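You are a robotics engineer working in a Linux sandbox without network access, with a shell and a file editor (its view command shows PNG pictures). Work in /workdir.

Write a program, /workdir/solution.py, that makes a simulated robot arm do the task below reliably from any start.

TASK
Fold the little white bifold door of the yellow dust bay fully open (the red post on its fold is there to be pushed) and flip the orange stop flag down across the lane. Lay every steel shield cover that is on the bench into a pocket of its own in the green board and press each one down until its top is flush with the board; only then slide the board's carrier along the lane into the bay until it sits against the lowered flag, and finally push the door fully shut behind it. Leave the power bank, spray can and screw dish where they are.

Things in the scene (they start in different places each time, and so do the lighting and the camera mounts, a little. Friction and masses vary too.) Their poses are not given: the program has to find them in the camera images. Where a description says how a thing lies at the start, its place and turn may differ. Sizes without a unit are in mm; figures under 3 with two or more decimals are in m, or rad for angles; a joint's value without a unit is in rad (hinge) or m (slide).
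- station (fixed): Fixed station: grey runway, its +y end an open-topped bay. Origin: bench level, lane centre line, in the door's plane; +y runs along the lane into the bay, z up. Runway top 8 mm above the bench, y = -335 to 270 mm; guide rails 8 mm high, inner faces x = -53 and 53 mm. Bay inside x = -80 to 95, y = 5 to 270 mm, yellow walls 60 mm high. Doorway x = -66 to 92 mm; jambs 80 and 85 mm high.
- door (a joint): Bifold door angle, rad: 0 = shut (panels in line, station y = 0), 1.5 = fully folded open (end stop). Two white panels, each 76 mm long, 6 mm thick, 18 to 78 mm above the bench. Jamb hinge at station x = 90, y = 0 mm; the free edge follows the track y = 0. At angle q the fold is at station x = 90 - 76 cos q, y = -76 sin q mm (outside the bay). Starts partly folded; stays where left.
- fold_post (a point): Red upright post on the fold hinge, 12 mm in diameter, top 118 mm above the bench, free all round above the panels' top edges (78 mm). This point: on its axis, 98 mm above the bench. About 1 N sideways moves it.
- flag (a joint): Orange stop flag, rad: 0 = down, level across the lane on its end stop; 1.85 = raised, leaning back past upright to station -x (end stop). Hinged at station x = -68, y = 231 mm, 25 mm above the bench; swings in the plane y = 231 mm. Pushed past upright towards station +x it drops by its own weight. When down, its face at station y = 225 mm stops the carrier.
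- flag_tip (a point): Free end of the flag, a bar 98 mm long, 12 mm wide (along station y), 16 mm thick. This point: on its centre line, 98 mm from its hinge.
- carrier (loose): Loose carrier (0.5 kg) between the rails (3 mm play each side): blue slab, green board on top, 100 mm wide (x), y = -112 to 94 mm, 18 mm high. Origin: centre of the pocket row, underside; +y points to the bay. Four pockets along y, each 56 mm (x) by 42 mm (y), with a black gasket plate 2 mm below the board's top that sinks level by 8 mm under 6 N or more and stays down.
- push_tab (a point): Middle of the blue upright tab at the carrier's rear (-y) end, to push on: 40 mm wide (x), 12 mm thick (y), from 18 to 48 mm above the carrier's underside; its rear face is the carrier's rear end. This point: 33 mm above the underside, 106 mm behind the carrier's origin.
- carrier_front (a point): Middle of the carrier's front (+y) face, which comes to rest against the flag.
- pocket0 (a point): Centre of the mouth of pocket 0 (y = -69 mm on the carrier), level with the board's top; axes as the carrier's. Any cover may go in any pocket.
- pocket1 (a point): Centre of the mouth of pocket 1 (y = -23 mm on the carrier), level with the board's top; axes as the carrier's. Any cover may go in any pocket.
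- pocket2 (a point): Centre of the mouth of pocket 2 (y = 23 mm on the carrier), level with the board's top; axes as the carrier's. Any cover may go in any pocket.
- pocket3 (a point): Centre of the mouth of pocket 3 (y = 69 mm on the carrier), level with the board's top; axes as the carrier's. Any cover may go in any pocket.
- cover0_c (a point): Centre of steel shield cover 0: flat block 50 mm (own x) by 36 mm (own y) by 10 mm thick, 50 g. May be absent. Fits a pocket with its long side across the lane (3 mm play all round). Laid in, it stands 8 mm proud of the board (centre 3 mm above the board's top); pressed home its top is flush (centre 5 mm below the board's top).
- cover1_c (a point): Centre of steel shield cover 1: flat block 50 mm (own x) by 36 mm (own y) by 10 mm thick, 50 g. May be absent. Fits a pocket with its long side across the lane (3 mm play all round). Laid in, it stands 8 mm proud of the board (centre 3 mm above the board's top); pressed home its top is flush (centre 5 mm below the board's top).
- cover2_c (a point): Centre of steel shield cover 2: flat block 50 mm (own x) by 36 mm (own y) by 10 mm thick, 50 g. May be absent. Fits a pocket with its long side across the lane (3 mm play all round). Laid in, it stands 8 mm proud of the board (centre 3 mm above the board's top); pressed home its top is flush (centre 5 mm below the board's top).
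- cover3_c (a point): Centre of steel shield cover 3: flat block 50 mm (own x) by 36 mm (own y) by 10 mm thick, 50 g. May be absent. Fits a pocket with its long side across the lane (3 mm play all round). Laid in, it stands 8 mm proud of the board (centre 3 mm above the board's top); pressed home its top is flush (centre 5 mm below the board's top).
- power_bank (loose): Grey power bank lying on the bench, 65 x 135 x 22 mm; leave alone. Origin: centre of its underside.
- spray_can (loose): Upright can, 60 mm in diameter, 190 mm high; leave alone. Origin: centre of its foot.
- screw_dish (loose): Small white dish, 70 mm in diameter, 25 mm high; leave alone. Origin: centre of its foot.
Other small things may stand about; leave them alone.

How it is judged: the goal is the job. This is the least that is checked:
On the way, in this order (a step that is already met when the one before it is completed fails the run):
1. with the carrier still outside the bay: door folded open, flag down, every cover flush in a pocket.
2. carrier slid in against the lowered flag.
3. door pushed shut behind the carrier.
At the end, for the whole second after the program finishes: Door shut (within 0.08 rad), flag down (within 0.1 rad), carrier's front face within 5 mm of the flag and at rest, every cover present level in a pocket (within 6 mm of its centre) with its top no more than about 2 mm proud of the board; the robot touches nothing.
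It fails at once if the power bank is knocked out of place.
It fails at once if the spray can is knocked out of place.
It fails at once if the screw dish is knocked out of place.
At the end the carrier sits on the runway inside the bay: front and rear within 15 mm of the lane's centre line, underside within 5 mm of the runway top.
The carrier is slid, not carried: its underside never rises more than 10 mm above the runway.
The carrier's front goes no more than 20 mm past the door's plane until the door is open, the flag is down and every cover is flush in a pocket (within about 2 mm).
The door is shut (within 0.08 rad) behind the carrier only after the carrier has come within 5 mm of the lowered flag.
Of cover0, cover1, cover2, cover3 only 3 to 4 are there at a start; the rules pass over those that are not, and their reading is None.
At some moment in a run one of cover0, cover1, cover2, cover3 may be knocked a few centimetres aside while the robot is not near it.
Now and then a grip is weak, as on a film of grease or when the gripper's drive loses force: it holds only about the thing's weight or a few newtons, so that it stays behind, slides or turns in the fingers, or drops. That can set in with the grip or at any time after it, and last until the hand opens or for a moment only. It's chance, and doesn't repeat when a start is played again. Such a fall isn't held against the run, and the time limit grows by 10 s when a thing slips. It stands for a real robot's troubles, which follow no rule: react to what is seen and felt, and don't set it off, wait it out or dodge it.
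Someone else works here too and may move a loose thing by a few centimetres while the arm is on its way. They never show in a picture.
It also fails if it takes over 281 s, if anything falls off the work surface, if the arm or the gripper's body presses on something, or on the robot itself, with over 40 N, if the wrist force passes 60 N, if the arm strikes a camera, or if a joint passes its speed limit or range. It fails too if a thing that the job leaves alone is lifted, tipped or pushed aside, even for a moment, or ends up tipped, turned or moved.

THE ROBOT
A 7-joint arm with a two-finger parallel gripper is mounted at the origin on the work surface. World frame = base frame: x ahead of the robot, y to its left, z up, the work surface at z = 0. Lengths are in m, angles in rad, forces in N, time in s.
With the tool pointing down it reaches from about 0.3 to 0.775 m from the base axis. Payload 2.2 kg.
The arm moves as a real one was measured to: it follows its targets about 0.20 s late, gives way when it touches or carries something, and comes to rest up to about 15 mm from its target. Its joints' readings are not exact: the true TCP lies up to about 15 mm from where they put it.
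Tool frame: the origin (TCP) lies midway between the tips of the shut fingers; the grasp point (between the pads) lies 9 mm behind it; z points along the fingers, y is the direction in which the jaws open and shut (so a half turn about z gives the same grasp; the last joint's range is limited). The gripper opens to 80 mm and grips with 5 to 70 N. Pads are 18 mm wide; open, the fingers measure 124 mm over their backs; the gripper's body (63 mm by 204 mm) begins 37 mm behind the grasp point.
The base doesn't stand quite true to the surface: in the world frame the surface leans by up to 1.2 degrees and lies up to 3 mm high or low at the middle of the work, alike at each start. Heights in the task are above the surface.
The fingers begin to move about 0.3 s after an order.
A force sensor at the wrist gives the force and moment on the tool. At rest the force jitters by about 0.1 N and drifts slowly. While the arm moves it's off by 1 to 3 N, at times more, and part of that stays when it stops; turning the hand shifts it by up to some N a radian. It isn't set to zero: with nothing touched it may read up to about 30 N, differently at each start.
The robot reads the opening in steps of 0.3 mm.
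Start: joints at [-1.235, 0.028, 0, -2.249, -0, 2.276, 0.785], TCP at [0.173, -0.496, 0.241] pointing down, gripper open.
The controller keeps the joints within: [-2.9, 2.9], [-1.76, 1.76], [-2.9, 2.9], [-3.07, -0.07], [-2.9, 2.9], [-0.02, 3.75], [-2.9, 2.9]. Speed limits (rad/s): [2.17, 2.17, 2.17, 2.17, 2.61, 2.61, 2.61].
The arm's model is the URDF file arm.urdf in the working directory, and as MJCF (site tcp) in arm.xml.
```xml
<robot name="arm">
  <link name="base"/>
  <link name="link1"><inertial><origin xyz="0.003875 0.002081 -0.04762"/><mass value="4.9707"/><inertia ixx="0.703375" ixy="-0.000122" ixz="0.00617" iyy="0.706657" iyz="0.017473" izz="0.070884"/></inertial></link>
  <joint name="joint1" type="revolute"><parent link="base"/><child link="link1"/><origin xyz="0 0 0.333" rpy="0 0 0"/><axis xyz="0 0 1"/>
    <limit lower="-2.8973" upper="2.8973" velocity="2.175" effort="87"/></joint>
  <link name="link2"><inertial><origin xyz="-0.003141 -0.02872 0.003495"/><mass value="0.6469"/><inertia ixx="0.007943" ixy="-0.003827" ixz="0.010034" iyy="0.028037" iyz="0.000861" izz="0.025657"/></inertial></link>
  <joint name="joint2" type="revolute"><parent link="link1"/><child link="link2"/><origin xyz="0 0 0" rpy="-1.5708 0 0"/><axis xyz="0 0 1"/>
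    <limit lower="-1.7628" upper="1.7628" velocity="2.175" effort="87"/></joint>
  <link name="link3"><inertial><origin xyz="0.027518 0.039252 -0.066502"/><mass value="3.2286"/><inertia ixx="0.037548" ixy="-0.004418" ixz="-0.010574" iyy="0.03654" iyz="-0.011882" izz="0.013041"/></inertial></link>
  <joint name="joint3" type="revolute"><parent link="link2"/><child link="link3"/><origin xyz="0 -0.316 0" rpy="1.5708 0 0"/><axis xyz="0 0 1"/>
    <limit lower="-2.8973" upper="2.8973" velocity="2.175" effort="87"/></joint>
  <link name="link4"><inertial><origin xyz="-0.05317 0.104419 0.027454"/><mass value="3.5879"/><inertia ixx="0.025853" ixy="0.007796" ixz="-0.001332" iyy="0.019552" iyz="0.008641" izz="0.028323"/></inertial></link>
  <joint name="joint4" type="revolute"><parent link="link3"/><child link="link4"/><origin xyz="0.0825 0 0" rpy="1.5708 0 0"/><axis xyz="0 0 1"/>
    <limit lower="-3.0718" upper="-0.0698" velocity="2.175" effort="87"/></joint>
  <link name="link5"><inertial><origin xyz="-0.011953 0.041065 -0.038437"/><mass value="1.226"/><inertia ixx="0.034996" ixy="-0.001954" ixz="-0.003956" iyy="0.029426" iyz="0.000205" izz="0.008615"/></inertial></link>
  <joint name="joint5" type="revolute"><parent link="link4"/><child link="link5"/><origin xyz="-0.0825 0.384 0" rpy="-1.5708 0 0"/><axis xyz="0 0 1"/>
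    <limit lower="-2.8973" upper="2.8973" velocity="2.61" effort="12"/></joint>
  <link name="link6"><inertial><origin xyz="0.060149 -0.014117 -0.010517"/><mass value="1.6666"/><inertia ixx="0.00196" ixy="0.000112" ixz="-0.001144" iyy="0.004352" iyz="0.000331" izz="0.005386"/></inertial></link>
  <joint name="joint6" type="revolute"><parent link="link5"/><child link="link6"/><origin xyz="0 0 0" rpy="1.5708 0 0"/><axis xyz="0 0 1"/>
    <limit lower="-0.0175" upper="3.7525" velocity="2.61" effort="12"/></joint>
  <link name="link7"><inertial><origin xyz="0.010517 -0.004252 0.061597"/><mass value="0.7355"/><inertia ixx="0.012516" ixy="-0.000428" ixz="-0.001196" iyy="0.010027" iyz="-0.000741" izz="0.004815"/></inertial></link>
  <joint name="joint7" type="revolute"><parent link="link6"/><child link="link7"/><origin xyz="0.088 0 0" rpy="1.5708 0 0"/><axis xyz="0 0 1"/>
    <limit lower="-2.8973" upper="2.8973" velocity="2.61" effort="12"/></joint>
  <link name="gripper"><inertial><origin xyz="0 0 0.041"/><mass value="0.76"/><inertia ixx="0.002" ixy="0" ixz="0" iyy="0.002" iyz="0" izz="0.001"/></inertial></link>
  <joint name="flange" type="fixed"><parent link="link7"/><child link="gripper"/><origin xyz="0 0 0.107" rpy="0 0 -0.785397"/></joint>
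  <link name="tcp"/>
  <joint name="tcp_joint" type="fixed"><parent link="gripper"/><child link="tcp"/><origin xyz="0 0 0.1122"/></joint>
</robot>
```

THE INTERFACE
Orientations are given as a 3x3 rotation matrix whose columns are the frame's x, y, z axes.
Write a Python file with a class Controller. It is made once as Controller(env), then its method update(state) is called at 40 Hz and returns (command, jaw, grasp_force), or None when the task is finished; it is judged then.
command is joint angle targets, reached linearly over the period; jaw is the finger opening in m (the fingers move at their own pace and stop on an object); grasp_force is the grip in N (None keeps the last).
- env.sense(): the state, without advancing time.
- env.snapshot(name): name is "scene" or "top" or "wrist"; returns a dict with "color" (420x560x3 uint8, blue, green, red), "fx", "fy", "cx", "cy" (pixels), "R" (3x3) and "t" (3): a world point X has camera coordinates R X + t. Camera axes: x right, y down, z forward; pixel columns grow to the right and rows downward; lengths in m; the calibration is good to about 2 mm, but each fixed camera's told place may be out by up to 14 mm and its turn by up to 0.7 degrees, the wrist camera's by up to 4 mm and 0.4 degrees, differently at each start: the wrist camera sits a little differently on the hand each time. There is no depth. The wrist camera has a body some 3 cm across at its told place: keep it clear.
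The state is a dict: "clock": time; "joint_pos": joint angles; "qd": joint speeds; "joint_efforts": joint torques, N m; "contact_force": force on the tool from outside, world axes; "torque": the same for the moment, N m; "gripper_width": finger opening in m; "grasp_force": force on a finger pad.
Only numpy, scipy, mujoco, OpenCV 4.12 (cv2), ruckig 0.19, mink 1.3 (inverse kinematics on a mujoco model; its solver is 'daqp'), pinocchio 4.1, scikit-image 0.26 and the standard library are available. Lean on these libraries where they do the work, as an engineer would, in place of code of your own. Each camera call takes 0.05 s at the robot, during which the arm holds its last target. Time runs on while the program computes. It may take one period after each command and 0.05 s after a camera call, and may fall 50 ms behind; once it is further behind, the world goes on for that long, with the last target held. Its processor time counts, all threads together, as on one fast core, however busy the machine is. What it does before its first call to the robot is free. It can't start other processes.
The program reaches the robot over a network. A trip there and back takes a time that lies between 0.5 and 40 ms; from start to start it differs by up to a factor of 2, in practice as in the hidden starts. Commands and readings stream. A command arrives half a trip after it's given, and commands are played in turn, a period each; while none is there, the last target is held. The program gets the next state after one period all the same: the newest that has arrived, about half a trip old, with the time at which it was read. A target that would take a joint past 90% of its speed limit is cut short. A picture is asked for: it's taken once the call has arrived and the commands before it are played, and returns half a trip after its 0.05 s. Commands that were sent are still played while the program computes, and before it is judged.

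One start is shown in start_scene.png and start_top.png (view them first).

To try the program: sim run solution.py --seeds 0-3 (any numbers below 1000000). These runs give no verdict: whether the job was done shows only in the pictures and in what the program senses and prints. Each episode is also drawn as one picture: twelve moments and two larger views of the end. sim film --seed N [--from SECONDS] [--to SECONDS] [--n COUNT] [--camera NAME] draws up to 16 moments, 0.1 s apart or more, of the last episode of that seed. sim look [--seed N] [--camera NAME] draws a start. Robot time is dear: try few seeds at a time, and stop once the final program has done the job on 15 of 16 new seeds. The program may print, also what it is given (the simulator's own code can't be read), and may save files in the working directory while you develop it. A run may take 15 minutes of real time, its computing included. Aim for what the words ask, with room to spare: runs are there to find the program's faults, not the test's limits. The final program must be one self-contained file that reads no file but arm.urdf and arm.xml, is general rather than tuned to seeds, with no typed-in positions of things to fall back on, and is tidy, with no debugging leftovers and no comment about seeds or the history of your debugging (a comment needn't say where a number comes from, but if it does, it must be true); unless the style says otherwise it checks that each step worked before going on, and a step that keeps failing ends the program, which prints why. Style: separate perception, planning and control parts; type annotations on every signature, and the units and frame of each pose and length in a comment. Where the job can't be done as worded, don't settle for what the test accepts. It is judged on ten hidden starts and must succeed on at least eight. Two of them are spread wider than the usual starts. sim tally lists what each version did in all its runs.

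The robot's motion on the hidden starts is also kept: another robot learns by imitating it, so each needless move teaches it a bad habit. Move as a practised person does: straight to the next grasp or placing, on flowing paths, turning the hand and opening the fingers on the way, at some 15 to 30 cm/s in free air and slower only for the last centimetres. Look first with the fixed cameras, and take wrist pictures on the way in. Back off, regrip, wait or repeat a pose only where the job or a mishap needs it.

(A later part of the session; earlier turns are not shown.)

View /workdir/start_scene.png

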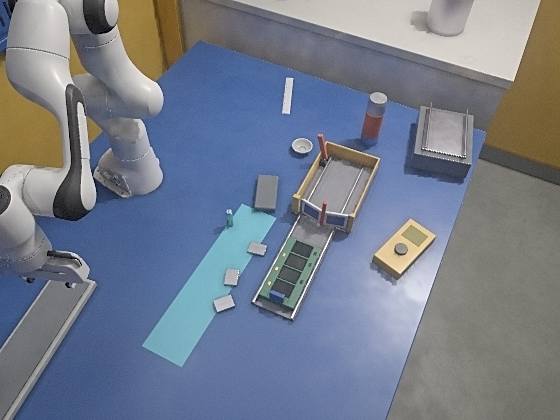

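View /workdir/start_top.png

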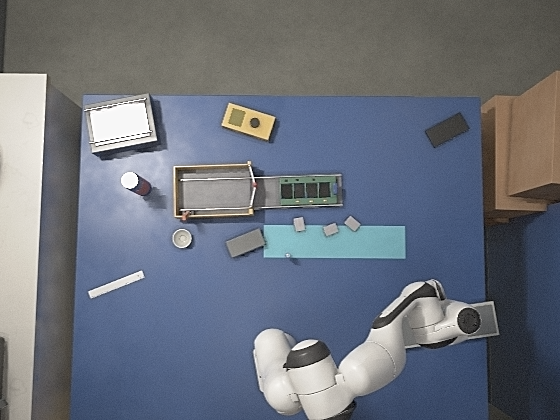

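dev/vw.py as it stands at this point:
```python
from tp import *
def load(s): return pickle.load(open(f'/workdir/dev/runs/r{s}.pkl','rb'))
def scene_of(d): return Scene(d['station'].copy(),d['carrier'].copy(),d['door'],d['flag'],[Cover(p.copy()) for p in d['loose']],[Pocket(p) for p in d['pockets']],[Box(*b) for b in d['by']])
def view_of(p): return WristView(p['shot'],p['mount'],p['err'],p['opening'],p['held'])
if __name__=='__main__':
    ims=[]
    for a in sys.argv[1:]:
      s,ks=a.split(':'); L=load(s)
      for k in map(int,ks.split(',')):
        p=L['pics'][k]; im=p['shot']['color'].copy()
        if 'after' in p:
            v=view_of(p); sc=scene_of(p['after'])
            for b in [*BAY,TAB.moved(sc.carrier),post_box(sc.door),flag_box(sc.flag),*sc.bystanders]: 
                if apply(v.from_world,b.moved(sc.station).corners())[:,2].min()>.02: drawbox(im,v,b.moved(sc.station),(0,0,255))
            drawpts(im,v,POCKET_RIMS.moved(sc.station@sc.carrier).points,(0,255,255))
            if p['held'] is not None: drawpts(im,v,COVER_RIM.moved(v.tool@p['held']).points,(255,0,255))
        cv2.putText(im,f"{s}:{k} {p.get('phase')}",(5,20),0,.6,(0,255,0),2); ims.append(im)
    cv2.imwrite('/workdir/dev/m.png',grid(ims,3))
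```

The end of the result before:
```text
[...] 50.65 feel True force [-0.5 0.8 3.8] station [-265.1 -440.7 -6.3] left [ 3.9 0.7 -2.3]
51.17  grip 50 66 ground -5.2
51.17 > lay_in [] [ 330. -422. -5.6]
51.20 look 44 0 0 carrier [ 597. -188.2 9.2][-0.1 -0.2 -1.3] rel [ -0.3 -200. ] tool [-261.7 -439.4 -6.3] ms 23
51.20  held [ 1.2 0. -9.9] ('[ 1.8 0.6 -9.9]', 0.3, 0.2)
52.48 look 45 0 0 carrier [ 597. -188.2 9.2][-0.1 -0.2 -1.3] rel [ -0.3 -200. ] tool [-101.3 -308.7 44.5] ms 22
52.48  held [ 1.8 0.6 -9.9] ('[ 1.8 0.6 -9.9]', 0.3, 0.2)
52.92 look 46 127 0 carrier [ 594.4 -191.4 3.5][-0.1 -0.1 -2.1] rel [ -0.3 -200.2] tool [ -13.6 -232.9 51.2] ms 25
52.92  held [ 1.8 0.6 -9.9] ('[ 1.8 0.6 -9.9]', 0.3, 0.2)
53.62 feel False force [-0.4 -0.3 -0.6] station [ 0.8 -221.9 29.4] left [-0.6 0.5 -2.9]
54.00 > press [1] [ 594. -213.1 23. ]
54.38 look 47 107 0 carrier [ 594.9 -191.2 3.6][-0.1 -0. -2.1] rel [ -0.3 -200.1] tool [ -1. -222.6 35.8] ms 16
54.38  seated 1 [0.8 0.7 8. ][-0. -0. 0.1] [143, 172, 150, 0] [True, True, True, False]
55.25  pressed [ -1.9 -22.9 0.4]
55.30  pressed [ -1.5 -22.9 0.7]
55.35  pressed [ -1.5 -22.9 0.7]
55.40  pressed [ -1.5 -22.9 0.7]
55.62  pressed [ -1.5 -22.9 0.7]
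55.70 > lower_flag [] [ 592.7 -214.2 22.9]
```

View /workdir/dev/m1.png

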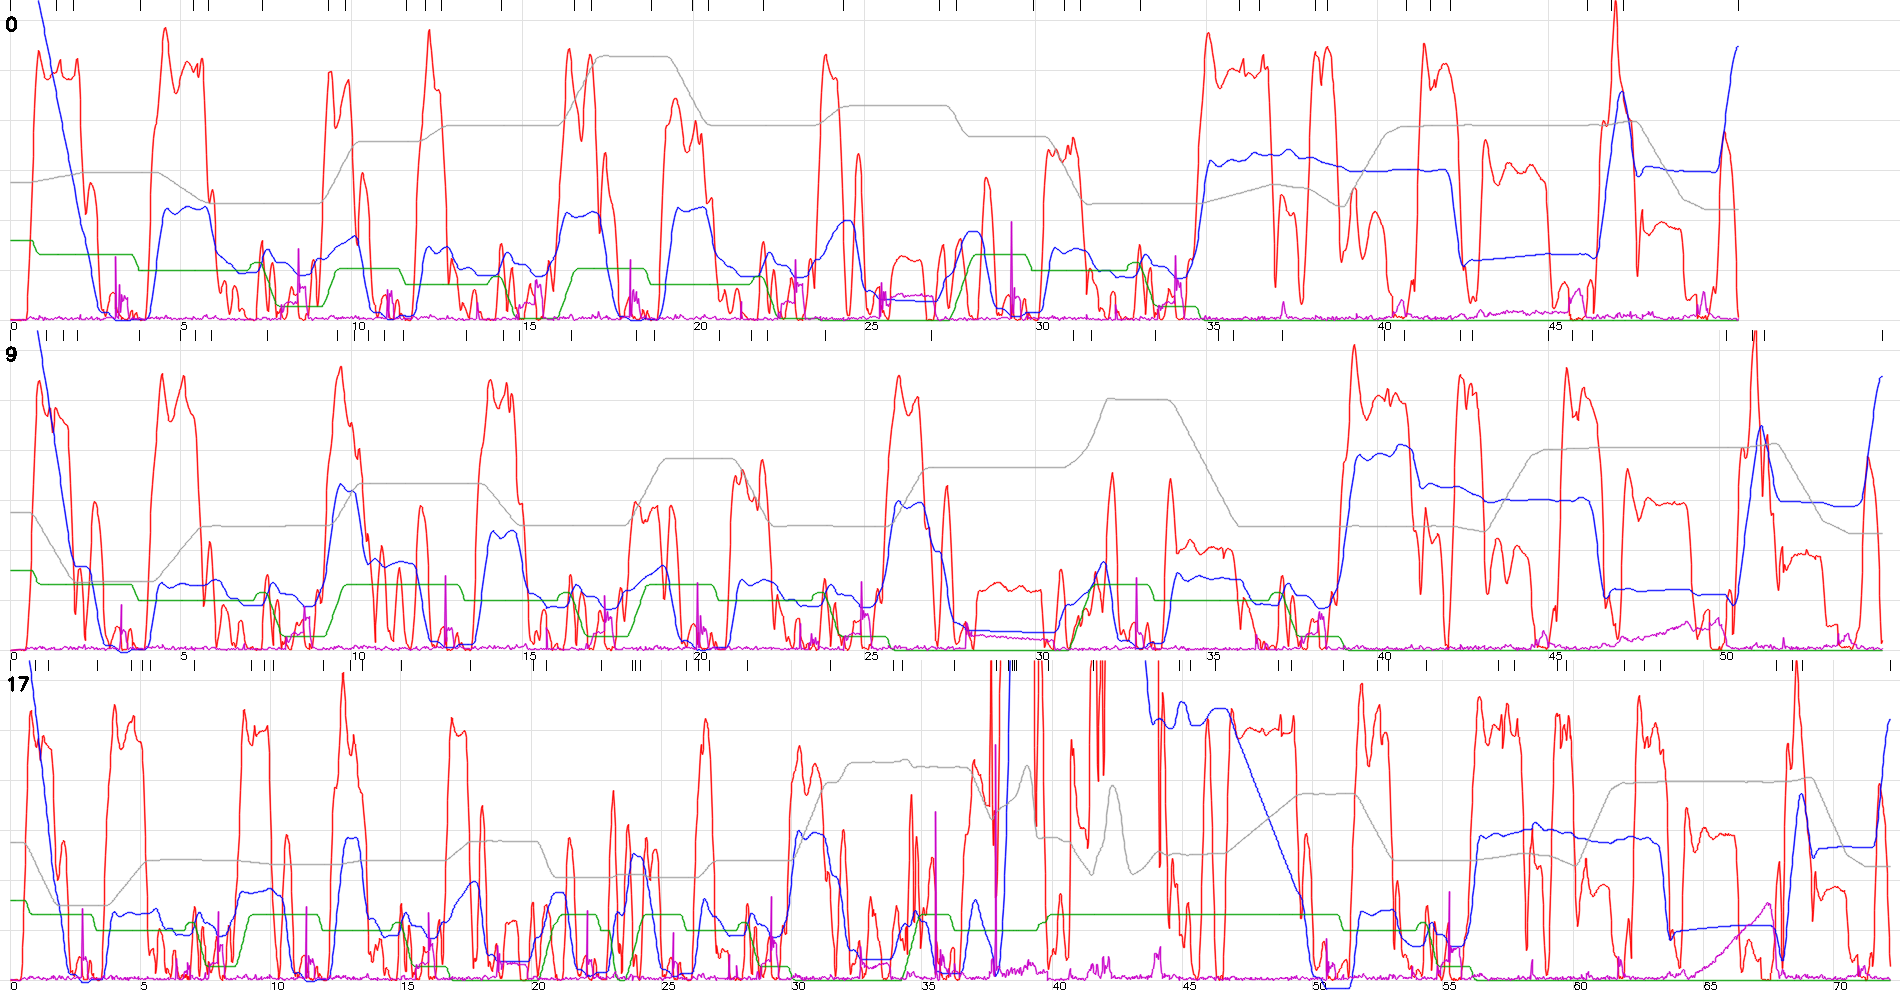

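```bash
cd /workdir && python - <<'E'
import sys; sys.path.insert(0,'dev')
from vw import *
np.set_printoptions(precision=2)
L=load(17)
for i,(st,t,now,cmd,f,jaw,ph) in enumerate(L['ticks']):
    if 30.5<t<39.5 and i%6==0: print(round(t,2),'path',(now[:3]*1000).round(),now[3:],'q',st['joint_pos'],'cmd',cmd)
E
```

```text
30.59 path [516. -76.  98.] [-0.78 -0.01 -0.13] q [-0.17  0.32  0.   -2.35  0.04  2.78  1.48] cmd [-0.1   0.18 -0.01 -2.55  0.08  2.91  1.21]
30.74 path [495. -53.  98.] [-0.59 -0.01 -0.16] q [-0.13  0.26  0.   -2.45  0.05  2.86  1.32] cmd [-0.06  0.14 -0.01 -2.64  0.05  2.99  1.08]
30.89 path [475. -30.  98.] [-0.39 -0.01 -0.2 ] q [-0.09  0.21  0.   -2.55  0.05  2.94  1.17] cmd [-0.02  0.11 -0.02 -2.72 -0.    3.07  0.97]
31.04 path [455.  -8.  98.] [-0.2  -0.01 -0.23] q [-0.04  0.17  0.   -2.64  0.02  3.02  1.05] cmd [-0.    0.09 -0.02 -2.78 -0.14  3.14  0.95]
31.19 path [441.   8.  91.] [-0.07 -0.01 -0.25] q [-0.01  0.13  0.   -2.72 -0.08  3.09  0.99] cmd [-0.1   0.24 -0.01 -2.72 -0.51  3.22  1.23]
31.34 path [437.  12.  76.] [-0.03 -0.01 -0.25] q [-0.04  0.15 -0.   -2.75 -0.31  3.15  1.11] cmd [-0.16  0.31 -0.01 -2.6  -1.    3.19  1.69]
31.54 path [437.  12.  68.] [-0.03 -0.01 -0.25] q [-0.11  0.21 -0.   -2.71 -0.64  3.18  1.36] cmd [-0.15  0.24 -0.   -2.65 -0.98  3.18  1.65]
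31.69 path [438.  13.  63.] [ 0.01  0.   -0.25] q [-0.15  0.24 -0.01 -2.66 -0.94  3.18  1.62] cmd [-0.18  0.36  0.   -2.6  -0.95  3.24  1.48]
31.84 path [439.  16.  48.] [ 0.14  0.03 -0.25] q [-0.15  0.27 -0.01 -2.65 -0.95  3.19  1.55] cmd [-0.22  0.47  0.01 -2.52 -1.16  3.3   1.47]
31.99 path [440.  19.  30.] [ 0.28  0.07 -0.24] q [-0.18  0.36 -0.01 -2.6  -1.07  3.24  1.5 ] cmd [-0.23  0.5   0.01 -2.45 -1.43  3.3   1.64]
32.14 path [440.  20.  22.] [ 0.35  0.09 -0.24] q [-0.21  0.44 -0.   -2.52 -1.31  3.27  1.58] cmd [-0.23  0.45  0.01 -2.48 -1.45  3.29  1.67]
32.29 path [440.  20.  18.] [ 0.36  0.09 -0.24] q [-0.22  0.46 -0.   -2.49 -1.42  3.28  1.64] cmd [-0.23  0.51  0.01 -2.41 -1.63  3.29  1.86]
32.44 path [440.  20.  15.] [ 0.36  0.09 -0.24] q [-0.22  0.47 -0.   -2.46 -1.55  3.28  1.77] cmd [-0.22  0.53  0.   -2.38 -1.73  3.3   1.97]
32.59 path [440.  20.  11.] [ 0.36  0.09 -0.24] q [-0.22  0.49 -0.   -2.42 -1.67  3.28  1.89] cmd [-0.2   0.55 -0.01 -2.34 -1.84  3.31  2.09]
32.74 path [439.  21.  10.] [ 0.36  0.09 -0.24] q [-0.22  0.5  -0.   -2.39 -1.78  3.29  2.  ] cmd [-0.17  0.53 -0.03 -2.35 -1.89  3.31  2.15]
32.89 path [434.  27.  10.] [ 0.36  0.09 -0.24] q [-0.21  0.5  -0.01 -2.38 -1.83  3.29  2.07] cmd [-0.12  0.54 -0.03 -2.29 -2.18  3.32  2.5 ]
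33.04 path [428.  33.  10.] [ 0.36  0.09 -0.24] q [-0.17  0.51 -0.01 -2.34 -2.05  3.29  2.32] cmd [-0.24  0.47  0.04 -2.42 -2.16  3.27  2.42]
33.19 path [422.  40.  10.] [ 0.36  0.09 -0.24] q [-0.13  0.51  0.   -2.31 -2.29  3.3   2.59] cmd [-0.12  0.49  0.03 -2.32 -2.41  3.27  2.78]
33.34 path [417.  45.  10.] [ 0.36  0.09 -0.24] q [-0.13  0.5   0.02 -2.31 -2.37  3.29  2.71] cmd [-0.12  0.5   0.04 -2.32 -2.44  3.27  2.8 ]
33.49 path [416.  46.  10.] [ 0.36  0.09 -0.24] q [-0.12  0.5   0.03 -2.31 -2.41  3.29  2.76] cmd [-0.11  0.49  0.04 -2.33 -2.44  3.26  2.8 ]
33.64 path [416.  46.  10.] [ 0.36  0.09 -0.24] q [-0.12  0.5   0.03 -2.31 -2.42  3.29  2.76] cmd [-0.11  0.48  0.03 -2.34 -2.41  3.26  2.76]
33.79 path [416.  46.  17.] [ 0.36  0.09 -0.24] q [-0.12  0.5   0.03 -2.31 -2.42  3.28  2.77] cmd [ 0.05  0.45 -0.05 -2.27 -2.61  3.34  2.85]
33.99 path [416.  46.  30.] [ 0.36  0.09 -0.23] q [-0.06  0.47 -0.02 -2.32 -2.43  3.31  2.77] cmd [ 0.14  0.48 -0.18 -2.27 -2.46  3.4   2.85]
34.14 path [416.  45.  38.] [ 0.36  0.06 -0.17] q [ 0.    0.45 -0.08 -2.32 -2.45  3.35  2.8 ] cmd [ 0.78  0.65 -0.79 -2.13 -2.31  3.68  2.85]
34.34 path [415.  44.  54.] [ 0.31  0.01 -0.04] q [ 0.29  0.48 -0.35 -2.27 -2.41  3.46  2.81] cmd [ 0.68  0.6  -0.87 -2.3  -2.16  3.7   2.8 ]
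34.49 path [415.  44.  58.] [ 0.25 -0.   -0.  ] q [ 0.49  0.55 -0.55 -2.24 -2.34  3.54  2.83] cmd [ 0.83  0.69 -0.95 -2.23 -2.13  3.7   2.85]
34.64 path [415.  44.  58.] [ 0.25 -0.   -0.  ] q [ 0.67  0.62 -0.79 -2.25 -2.22  3.63  2.83] cmd [ 0.74  0.66 -0.83 -2.24 -2.18  3.7   2.85]
34.79 path [415.  44.  58.] [ 0.25 -0.   -0.  ] q [ 0.74  0.64 -0.84 -2.25 -2.2   3.67  2.84] cmd [ 0.68  0.63 -0.78 -2.24 -2.22  3.7   2.85]
34.94 path [415.  44.  58.] [ 0.25 -0.   -0.  ] q [ 0.72  0.64 -0.8  -2.25 -2.2   3.68  2.84] cmd [ 0.67  0.65 -0.78 -2.23 -2.23  3.7   2.85]
35.09 path [415.  44.  48.] [ 0.25 -0.   -0.  ] q [ 0.7   0.64 -0.79 -2.25 -2.21  3.68  2.84] cmd [ 0.65  0.74 -0.74 -2.16 -2.19  3.7   2.85]
35.24 path [415.  44.  29.] [ 0.25 -0.   -0.  ] q [ 0.67  0.67 -0.77 -2.22 -2.21  3.68  2.84] cmd [ 0.63  0.77 -0.71 -2.14 -2.16  3.7   2.85]
35.39 path [415.  44.  11.] [ 0.25 -0.   -0.  ] q [ 0.64  0.71 -0.73 -2.19 -2.19  3.68  2.84] cmd [ 0.62  0.77 -0.7  -2.14 -2.15  3.7   2.85]
35.54 path [415.  44.   6.] [ 0.25 -0.   -0.  ] q [ 0.63  0.75 -0.71 -2.16 -2.17  3.69  2.84] cmd [ 0.61  0.77 -0.69 -2.14 -2.15  3.7   2.85]
35.69 path [415.  44.   4.] [ 0.25 -0.   -0.  ] q [ 0.62  0.75 -0.71 -2.16 -2.17  3.69  2.84] cmd [ 0.6   0.79 -0.68 -2.13 -2.14  3.7   2.85]
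35.84 path [415.  44.   5.] [ 0.25 -0.   -0.  ] q [ 0.61  0.75 -0.7  -2.16 -2.16  3.69  2.84] cmd [ 0.64  0.73 -0.71 -2.18 -2.18  3.7   2.85]
35.99 path [415.  44.   7.] [ 0.25 -0.   -0.  ] q [ 0.61  0.75 -0.7  -2.16 -2.16  3.69  2.84] cmd [ 0.64  0.76 -0.71 -2.17 -2.18  3.7   2.85]
36.14 path [415.  44.   7.] [ 0.25 -0.   -0.  ] q [ 0.62  0.75 -0.7  -2.16 -2.16  3.69  2.84] cmd [ 0.64  0.76 -0.71 -2.17 -2.18  3.7   2.85]
36.34 path [415.  44.   8.] [ 0.25 -0.   -0.  ] q [ 0.63  0.75 -0.7  -2.16 -2.16  3.69  2.84] cmd [ 0.63  0.72 -0.72 -2.2  -2.19  3.7   2.85]
36.49 path [415.  44.  21.] [ 0.25 -0.   -0.  ] q [ 0.63  0.75 -0.7  -2.17 -2.17  3.69  2.84] cmd [ 0.67  0.62 -0.77 -2.27 -2.21  3.7   2.85]
36.64 path [416.  42.  46.] [ 0.23 -0.   -0.  ] q [ 0.64  0.71 -0.73 -2.2  -2.18  3.7   2.84] cmd [ 0.68  0.59 -0.82 -2.3  -2.2   3.7   2.85]
36.79 path [426.  28.  71.] [ 0.14 -0.   -0.  ] q [ 0.66  0.65 -0.78 -2.25 -2.19  3.7   2.85] cmd [ 0.64  0.58 -0.89 -2.34 -2.09  3.7   2.85]
36.94 path [445.   2.  92.] [-0.05 -0.   -0.  ] q [ 0.66  0.62 -0.85 -2.29 -2.14  3.7   2.86] cmd [ 0.59  0.65 -0.91 -2.34 -1.95  3.7   2.85]
37.09 path [465. -26.  97.] [-0.25 -0.01 -0.  ] q [ 0.62  0.62 -0.9  -2.32 -2.03  3.7   2.86] cmd [ 0.52  0.69 -0.9  -2.34 -1.82  3.7   2.85]
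37.24 path [485. -54.  97.] [-0.44 -0.01  0.  ] q [ 0.55  0.66 -0.9  -2.33 -1.89  3.7   2.86] cmd [ 0.44  0.69 -0.89 -2.37 -1.68  3.7   2.85]
37.39 path [505. -82.  97.] [-0.64 -0.01  0.  ] q [ 0.48  0.69 -0.9  -2.35 -1.76  3.7   2.86] cmd [ 0.36  0.7  -0.86 -2.39 -1.54  3.7   2.85]
37.54 path [ 525. -110.   97.] [-0.84 -0.01  0.  ] q [ 0.41  0.7  -0.88 -2.37 -1.62  3.7   2.86] cmd [-0.66  1.71 -2.85 -0.12 -2.85  0.03  2.85]
37.69 path [ 545. -138.   97.] [-1.03 -0.02  0.  ] q [ 0.33  0.71 -0.84 -2.36 -1.52  3.62  2.83] cmd [-2.85 -1.71  1.91 -3.02 -2.85  0.03  1.  ]
37.84 path [ 565. -166.   97.] [-1.23 -0.02  0.  ] q [ 0.26  0.65 -0.72 -2.35 -1.55  3.43  2.73] cmd [-2.85 -1.71  1.82 -3.02 -2.85  0.03  1.4 ]
38.04 path [ 590. -201.   92.] [-1.48 -0.02  0.01] q [-0.02  0.47 -0.44 -2.38 -1.68  3.06  2.6 ] cmd [-2.72 -1.71  1.82 -3.02 -2.85  0.03  1.6 ]
38.19 path [ 599. -214.   72.] [-1.57 -0.02  0.01] q [-0.28  0.31 -0.24 -2.4  -1.79  2.78  2.5 ] cmd [-2.36 -1.71  1.85 -3.02 -2.85  0.39  1.55]
38.39 path [ 600. -216.   49.] [-1.58 -0.02  0.01] q [-0.68  0.04  0.1  -2.48 -1.98  2.35  2.32] cmd [-1.9  -1.71  1.82 -3.02 -2.85  0.88  1.57]
38.69 path [ 600. -216.   47.] [-1.58 -0.02  0.01] q [-1.01 -0.32  0.45 -2.58 -2.16  1.96  2.16] cmd [-1.81 -1.71  1.5  -3.02 -2.85  1.01  1.71]
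38.84 path [ 600. -216.   43.] [-1.58 -0.02  0.01] q [-1.14 -0.6   0.64 -2.66 -2.26  1.79  2.06] cmd [-1.74 -1.71  1.43 -3.02 -2.85  1.11  1.73]
38.99 path [ 600. -216.   39.] [-1.58 -0.02  0.01] q [-1.26 -0.79  0.81 -2.73 -2.4   1.6   1.97] cmd [-1.67 -1.71  1.34 -3.02 -2.85  1.23  1.78]
39.14 path [ 600. -216.   36.] [-1.58 -0.02  0.01] q [-1.39 -1.    1.01 -2.81 -2.55  1.44  1.88] cmd [-1.61 -1.71  1.21 -3.02 -2.85  1.29  1.86]
39.29 path [ 600. -216.   36.] [-1.58 -0.02  0.01] q [-1.51 -1.2   1.15 -2.91 -2.71  1.35  1.83] cmd [-1.54 -1.71  1.11 -3.02 -2.85  1.35  1.9 ]
39.44 path [ 600. -216.   36.] [-1.58 -0.02  0.01] q [-1.55 -1.39  1.15 -2.98 -2.8   1.32  1.85] cmd [-1.49 -1.71  1.11 -3.01 -2.85  1.39  1.89]
```

```bash
cd /workdir && python - <<'E'
import sys; sys.path.insert(0,'dev')
from vw import *
np.set_printoptions(precision=1)
for s in (0,9,17):
  L=load(s); T=[x for x in L['ticks'] if x[6]=='slide_carrier']
  for (st,t,now,cmd,f,jaw,ph) in T[60::14]: print(s,round(t,2),(now[:3]*1000).round(),(now[:3]-tool_of(st['joint_pos'])[:3,3])*1000,f)
E
cat > dev/t16.py <<'E'
from vw import *
np.set_printoptions(precision=2)
def run(goals,c5):
    arm=Arm(D[0]['st']); arm.posture.set_cost(np.array([0,0,.01,0,c5,0,0])); st=dict(D[0]['st']); out=[]
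    for g in goals:
        arm.path.move(np.array(g,float),.25); vm=0
        while arm.path.remaining>0:
            st['clock']+=PERIOD; st['joint_pos']=arm.reference.q; arm.update(st,PERIOD); arm.command(); vm=max(vm,np.abs(arm.velocity).max())
        out.append((arm.reference.q,vm,norm(tool_of(arm.reference.q)[:3,3]-g[:3])))
    return out
for c5 in (0,.01,.02):
  print(c5)
  for r in (.27,.3,.33,.37,.44):
    for lean in ((.02,0),(.02,-.02),(.09,-.24),(.25,0)):
        o=run([(r,0,.07,0,*lean),(r,0,.0,0,*lean),(r,0,.07,0,0,0),(.6,-.2,.05,-1.57,0,0)],c5)
        print(r,lean,o[1][0],'vmax',np.array([x[1] for x in o]),'err',round(max(x[2] for x in o)*1000,1),o[3][0][[2,4]])
E
python dev/t16.py
```

```text
0 42.55 [ 520. -223.   39.] [-0.9  0.5  2.3] [-0.6  1.3 -0.3]
0 42.9 [ 522. -207.   39.] [ 0.8 10.2 -1.1] [-0.3 -0.9  0.5]
0 43.25 [ 526. -156.   40.] [ 0.6 15.9 -0.8] [-0.3 -0.8  1.5]
0 43.6 [ 531. -104.   41.] [ 1.6 18.2 -0.6] [-0.3 -1.5  1.7]
0 43.95 [536. -51.  42.] [ 1.  17.2 -0.6] [-0.3 -1.2  2.5]
0 44.3 [540.   1.  42.] [ 1.  17.6 -0.4] [ 1.6 -1.7  1.5]
0 44.65 [545.  53.  43.] [ 1.1 16.6 -0.5] [ 2.3 -2.3  0.9]
0 45.0 [549.  91.  44.] [ 0.1  7.4 -0.7] [2.1 0.2 1.5]
0 45.35 [549. 101.  44.] [ 1.2  7.8 -0.2] [ 1.2 -2.   1.5]
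0 45.7 [550. 112.  44.] [ 1.1  9.9 -0.1] [-1.5 -5.3  5.5]
0 46.05 [550. 104.  44.] [ 0.1  2.4 -0.1] [ 0.4 -2.1  2.4]
9 46.72 [ 616. -371.   38.] [-2.1  1.6  3. ] [ 0.7  1.1 -1. ]
9 47.07 [ 615. -353.   38.] [-1.1 12.4 -2.6] [ 1.3 -2.1  1.8]
9 47.42 [ 612. -302.   38.] [-2.4 16.5 -2.8] [ 0.5 -1.5  2.7]
9 47.77 [ 609. -249.   38.] [-1.8 19.6 -1.4] [ 1.8 -1.3  3.5]
9 48.12 [ 606. -197.   38.] [-2.7 19.5 -2. ] [ 1.9 -1.4  4.3]
9 48.47 [ 602. -144.   38.] [-3.3 20.8 -2.5] [ 3.6 -2.8  5.3]
9 48.82 [599. -92.  38.] [-3.7 21.8 -2.8] [ 4.6 -2.5  6.3]
9 49.17 [597. -56.  38.] [-2.2  9.9 -2.2] [ 4.3 -0.4  6.1]
9 49.52 [597. -46.  38.] [ 1.  11.1  0.6] [ 2.7 -2.4  6. ]
9 49.87 [596. -35.  38.] [ 0.6 13.9  0.4] [ 2.3 -7.1  5.9]
17 63.68 [ 591. -325.   34.] [1.7 3.1 6.3] [ 0.4  1.1 -2.8]
17 64.03 [ 591. -312.   33.] [2.  6.4 0.5] [ 0.4 -0.3 -2.1]
17 64.38 [ 592. -264.   33.] [ 1.3 19.7 -0.5] [ 0.4 -0.7  0.3]
17 64.73 [ 594. -211.   33.] [ 1.9 22.8 -1.7] [ 0.5 -2.   1.8]
17 65.08 [ 595. -159.   32.] [ 0.3 24.4 -2.7] [ 0.9 -2.   3.9]
17 65.43 [ 597. -106.   32.] [-0.1 26.4 -3.7] [ 0.5 -2.9  5.4]
17 65.78 [598. -54.  31.] [-0.9 28.1 -4.6] [ 0.2 -4.   9.7]
17 66.13 [600.  -2.  31.] [-1.  28.9 -5.4] [ 0.7 -5.  12.8]
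17 66.48 [600.  15.  31.] [-1.  18.4 -5.7] [ 0.2 -5.6 15.9]
17 66.83 [600.  25.  31.] [-1.1 17.6 -5.7] [ 0.4 -6.3 17.4]
17 67.18 [601.  36.  31.] [-0.8 19.8 -5.7] [-0.3 -7.4 21.2]
17 67.53 [601.  33.  32.] [-0.5 17.1 -4.4] [ 0.  -9.2 23.5]
0
0.27 (0.02, 0) [-0.22  0.31  0.3  -3.02  0.38  3.32  0.48] vmax [16.45 83.94 66.43 29.69] err 0.1 [-0.01  0.01]
0.27 (0.02, -0.02) [-0.46  0.36  0.11 -2.78 -1.84  3.13  2.26] vmax [ 14.92 208.14  66.1   98.99] err 536.6 [ 0.33 -2.85]
0.27 (0.09, -0.24) [-0.03  0.31  0.07 -2.73  2.77  2.99 -1.94] vmax [123.39  13.55  52.61  29.69] err 0.2 [-0.01  0.01]
0.27 (0.25, 0) [ 0.09  0.27  0.03 -2.84  1.55  2.9  -0.65] vmax [ 6.    1.83 66.33 29.69] err 0.2 [-0.01  0.01]
0.3 (0.02, 0) [ 0.26  0.34  0.01 -2.8   1.35  3.13 -0.29] vmax [9.9  6.57 8.09 0.96] err 0.9 [-0.  0.]
0.3 (0.02, -0.02) [-0.4   0.36  0.08 -2.77 -1.51  3.14  1.97] vmax [ 9.87 11.5  15.82  0.96] err 0.9 [-0.  0.]
0.3 (0.09, -0.24) [ 0.09  0.34  0.01 -2.66  2.62  3.01 -1.73] vmax [ 6.26  2.42 13.63  1.41] err 0.4 [-0.  0.]
0.3 (0.25, 0) [ 0.1   0.3   0.   -2.78  1.42  2.89 -0.52] vmax [1.06 1.63 5.68 0.96] err 0.9 [-0.  0.]
0.33 (0.02, 0) [ 0.21  0.34  0.   -2.78  0.98  3.12  0.01] vmax [0.77 4.03 5.16 1.02] err 0.0 [-0.  0.]
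0.33 (0.02, -0.02) [ 0.24  0.35  0.   -2.76  1.17  3.13 -0.15] vmax [0.78 4.78 6.52 1.02] err 0.0 [-0.  0.]
0.33 (0.09, -0.24) [ 0.12  0.38  0.   -2.59  2.48  3.04 -1.57] vmax [ 3.07  2.36 12.98  1.02] err 0.0 [-0.  0.]
0.33 (0.25, 0) [ 0.08  0.32  0.   -2.72  1.28  2.88 -0.4 ] vmax [0.89 1.38 4.73 1.02] err 0.0 [-0.  0.]
0.37 (0.02, 0) [ 0.09  0.36  0.   -2.74  0.43  3.09  0.44] vmax [0.7  1.32 1.7  1.11] err 0.0 [-0.  0.]
0.37 (0.02, -0.02) [ 0.13  0.37  0.   -2.73  0.62  3.11  0.29] vmax [0.71 2.19 2.83 1.11] err 0.0 [-0.  0.]
0.37 (0.09, -0.24) [ 0.15  0.42 -0.   -2.51  2.26  3.07 -1.31] vmax [ 1.95  2.23 11.    1.11] err 0.0 [-0.  0.]
0.37 (0.25, 0) [ 0.06  0.36  0.   -2.64  1.11  2.86 -0.24] vmax [0.73 1.08 3.76 1.11] err 0.0 [-0.  0.]
0.44 (0.02, 0) [ 0.01  0.44  0.   -2.54  0.12  2.98  0.68] vmax [0.62 0.61 0.61 1.11] err 0.0 [-0.  0.]
0.44 (0.02, -0.02) [ 0.02  0.44  0.   -2.55  0.15  3.01  0.66] vmax [0.62 0.62 0.62 1.11] err 0.0 [-0.  0.]
0.44 (0.09, -0.24) [ 0.17  0.49  0.   -2.41  1.76  3.09 -0.8 ] vmax [1.02 1.96 8.07 1.11] err 0.0 [-0.  0.]
0.44 (0.25, 0) [ 0.02  0.44  0.   -2.47  0.85  2.81 -0.02] vmax [0.61 0.67 2.61 1.11] err 0.0 [-0.  0.]
0.01
0.27 (0.02, 0) [-1.45 -0.92  2.03 -2.87  1.82  2.3  -0.33] vmax [15.53  9.79  5.38  4.72] err 0.2 [ 0. -0.]
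0.27 (0.02, -0.02) [-1.44 -0.93  2.03 -2.87  1.86  2.3  -0.35] vmax [13.98  8.84  5.44  4.72] err 0.2 [ 0. -0.]
0.27 (0.09, -0.24) [ 1.08  0.42 -0.76 -2.84  2.35  2.75 -1.16] vmax [60.84  2.11 24.61  5.34] err 0.2 [-0.  0.]
0.27 (0.25, 0) [-0.12  0.28  0.22 -2.84  1.53  2.95 -0.65] vmax [ 7.1   1.87 28.14  5.34] err 0.3 [-0.  0.]
0.3 (0.02, 0) [-0.09  0.3   0.08 -2.95  0.03  3.25  0.74] vmax [10.4   1.    1.    0.96] err 0.9 [-0.  0.]
0.3 (0.02, -0.02) [-0.08  0.31  0.04 -2.96 -0.05  3.29  0.8 ] vmax [9.73 5.49 1.02 0.96] err 0.9 [-0.  0.]
0.3 (0.09, -0.24) [ 0.97  0.43 -0.69 -2.76  2.26  2.79 -1.11] vmax [ 7.62  1.8  12.93  1.43] err 0.3 [-0.  0.]
0.3 (0.25, 0) [-0.29  0.31  0.36 -2.8   1.31  3.   -0.46] vmax [1.3  1.5  4.18 0.96] err 0.8 [ 0. -0.]
0.33 (0.02, 0) [-0.08  0.32  0.07 -2.87  0.03  3.19  0.75] vmax [0.81 0.88 0.88 1.02] err 0.0 [-0.  0.]
0.33 (0.02, -0.02) [-0.08  0.33  0.07 -2.88  0.02  3.22  0.75] vmax [0.82 0.9  0.89 1.02] err 0.0 [-0.  0.]
0.33 (0.09, -0.24) [ 0.85  0.44 -0.6  -2.69  2.18  2.84 -1.06] vmax [4.47 1.66 9.15 1.02] err 0.1 [-0.  0.]
0.33 (0.25, 0) [-0.58  0.37  0.58 -2.79  0.84  3.07 -0.09] vmax [1.07 1.84 2.31 1.02] err 0.1 [ 0. -0.]
0.37 (0.02, 0) [-0.06  0.36  0.06 -2.75  0.02  3.11  0.75] vmax [0.72 0.76 0.76 1.11] err 0.0 [-0.  0.]
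0.37 (0.02, -0.02) [-0.07  0.36  0.06 -2.76  0.02  3.14  0.75] vmax [0.72 0.77 0.77 1.11] err 0.0 [-0.  0.]
0.37 (0.09, -0.24) [ 0.66  0.45 -0.45 -2.58  2.06  2.9  -0.98] vmax [2.99 2.08 7.43 1.11] err 0.1 [-0.  0.]
0.37 (0.25, 0) [-0.6   0.41  0.53 -2.72  0.46  3.04  0.23] vmax [0.8  1.4  1.97 1.11] err 0.0 [-0. -0.]
0.44 (0.02, 0) [-0.04  0.44  0.04 -2.54  0.02  2.98  0.75] vmax [0.62 0.61 0.62 1.11] err 0.0 [-0.  0.]
0.44 (0.02, -0.02) [-0.05  0.44  0.04 -2.55  0.02  3.01  0.75] vmax [0.63 0.62 0.62 1.11] err 0.0 [-0.  0.]
0.44 (0.09, -0.24) [-0.29  0.49  0.22 -2.66 -0.05  3.37  0.73] vmax [1.61 1.12 1.57 1.11] err 0.0 [-0.  0.]
0.44 (0.25, 0) [-0.49  0.48  0.41 -2.52  0.29  2.93  0.38] vmax [0.63 0.67 1.45 1.11] err 0.0 [-0.  0.]
0.02
0.27 (0.02, 0) [-1.68 -0.64  2.15 -2.85  1.75  2.59 -0.41] vmax [14.6  12.19  6.31  9.6 ] err 0.5 [ 0. -0.]
0.27 (0.02, -0.02) [-1.63 -0.68  2.13 -2.85  1.8   2.55 -0.43] vmax [14.96 12.16  6.11  9.6 ] err 0.6 [ 0. -0.]
0.27 (0.09, -0.24) [-0.81  0.56  0.75 -3.02  0.47  3.7   0.18] vmax [60.83  2.3  30.9   6.22] err 20.9 [-0.  0.]
0.27 (0.25, 0) [-0.95  0.41  0.84 -2.98  0.58  3.25  0.06] vmax [ 8.67  5.33 28.99  6.22] err 0.6 [-0.  0.]
0.3 (0.02, 0) [-0.09  0.3   0.08 -2.95  0.03  3.25  0.74] vmax [10.66  1.33  1.    0.96] err 0.9 [-0. -0.]
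0.3 (0.02, -0.02) [-0.08  0.31  0.06 -2.96 -0.01  3.29  0.77] vmax [10.78  6.78  1.02  0.96] err 0.9 [-0. -0.]
0.3 (0.09, -0.24) [ 1.47  0.71 -1.02 -2.83  2.17  2.5  -0.77] vmax [ 9.74  6.01 12.99  6.89] err 0.6 [-0.  0.]
0.3 (0.25, 0) [ 2.26 -0.4  -2.46 -2.93  0.13  3.19  0.42] vmax [ 3.05  3.56 14.91  1.2 ] err 0.5 [-0.  0.]
0.33 (0.02, 0) [-0.08  0.32  0.07 -2.87  0.02  3.19  0.75] vmax [0.94 0.88 0.88 1.02] err 0.0 [-0.  0.]
0.33 (0.02, -0.02) [-0.08  0.33  0.07 -2.88  0.02  3.22  0.75] vmax [0.98 0.9  0.89 1.02] err 0.0 [-0.  0.]
0.33 (0.09, -0.24) [ 2.43 -0.56 -2.44 -2.93  0.47  3.66  0.21] vmax [8.03 2.45 9.19 5.19] err 1.1 [-0.  0.]
0.33 (0.25, 0) [-0.8   0.41  0.65 -2.85  0.22  3.13  0.38] vmax [2.83 3.52 2.41 1.02] err 0.1 [ 0. -0.]
0.37 (0.02, 0) [-0.07  0.36  0.06 -2.75  0.01  3.11  0.76] vmax [0.77 0.76 0.76 1.11] err 0.0 [-0.  0.]
0.37 (0.02, -0.02) [-0.07  0.36  0.06 -2.76  0.01  3.14  0.76] vmax [0.79 0.77 0.77 1.11] err 0.0 [-0.  0.]
0.37 (0.09, -0.24) [ 2.57 -0.51 -2.57 -2.83  0.41  3.54  0.29] vmax [4.83 1.29 9.17 1.11] err 0.3 [-2.57 -0.6 ]
0.37 (0.25, 0) [-0.74  0.44  0.58 -2.74  0.11  3.06  0.48] vmax [1.74 1.4  2.26 1.11] err 0.1 [ 0. -0.]
0.44 (0.02, 0) [-0.05  0.44  0.04 -2.54  0.01  2.98  0.76] vmax [0.64 0.61 0.62 1.11] err 0.0 [-0.  0.]
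0.44 (0.02, -0.02) [-0.06  0.44  0.05 -2.55  0.01  3.01  0.76] vmax [0.65 0.62 0.62 1.11] err 0.0 [-0.  0.]
0.44 (0.09, -0.24) [-0.29  0.49  0.23 -2.66 -0.01  3.37  0.7 ] vmax [3.2  0.69 1.57 1.11] err 0.0 [-0.  0.]
0.44 (0.25, 0) [-0.61  0.51  0.5  -2.53  0.07  2.94  0.55] vmax [1.15 0.62 1.79 1.11] err 0.0 [-0.  0.]
```

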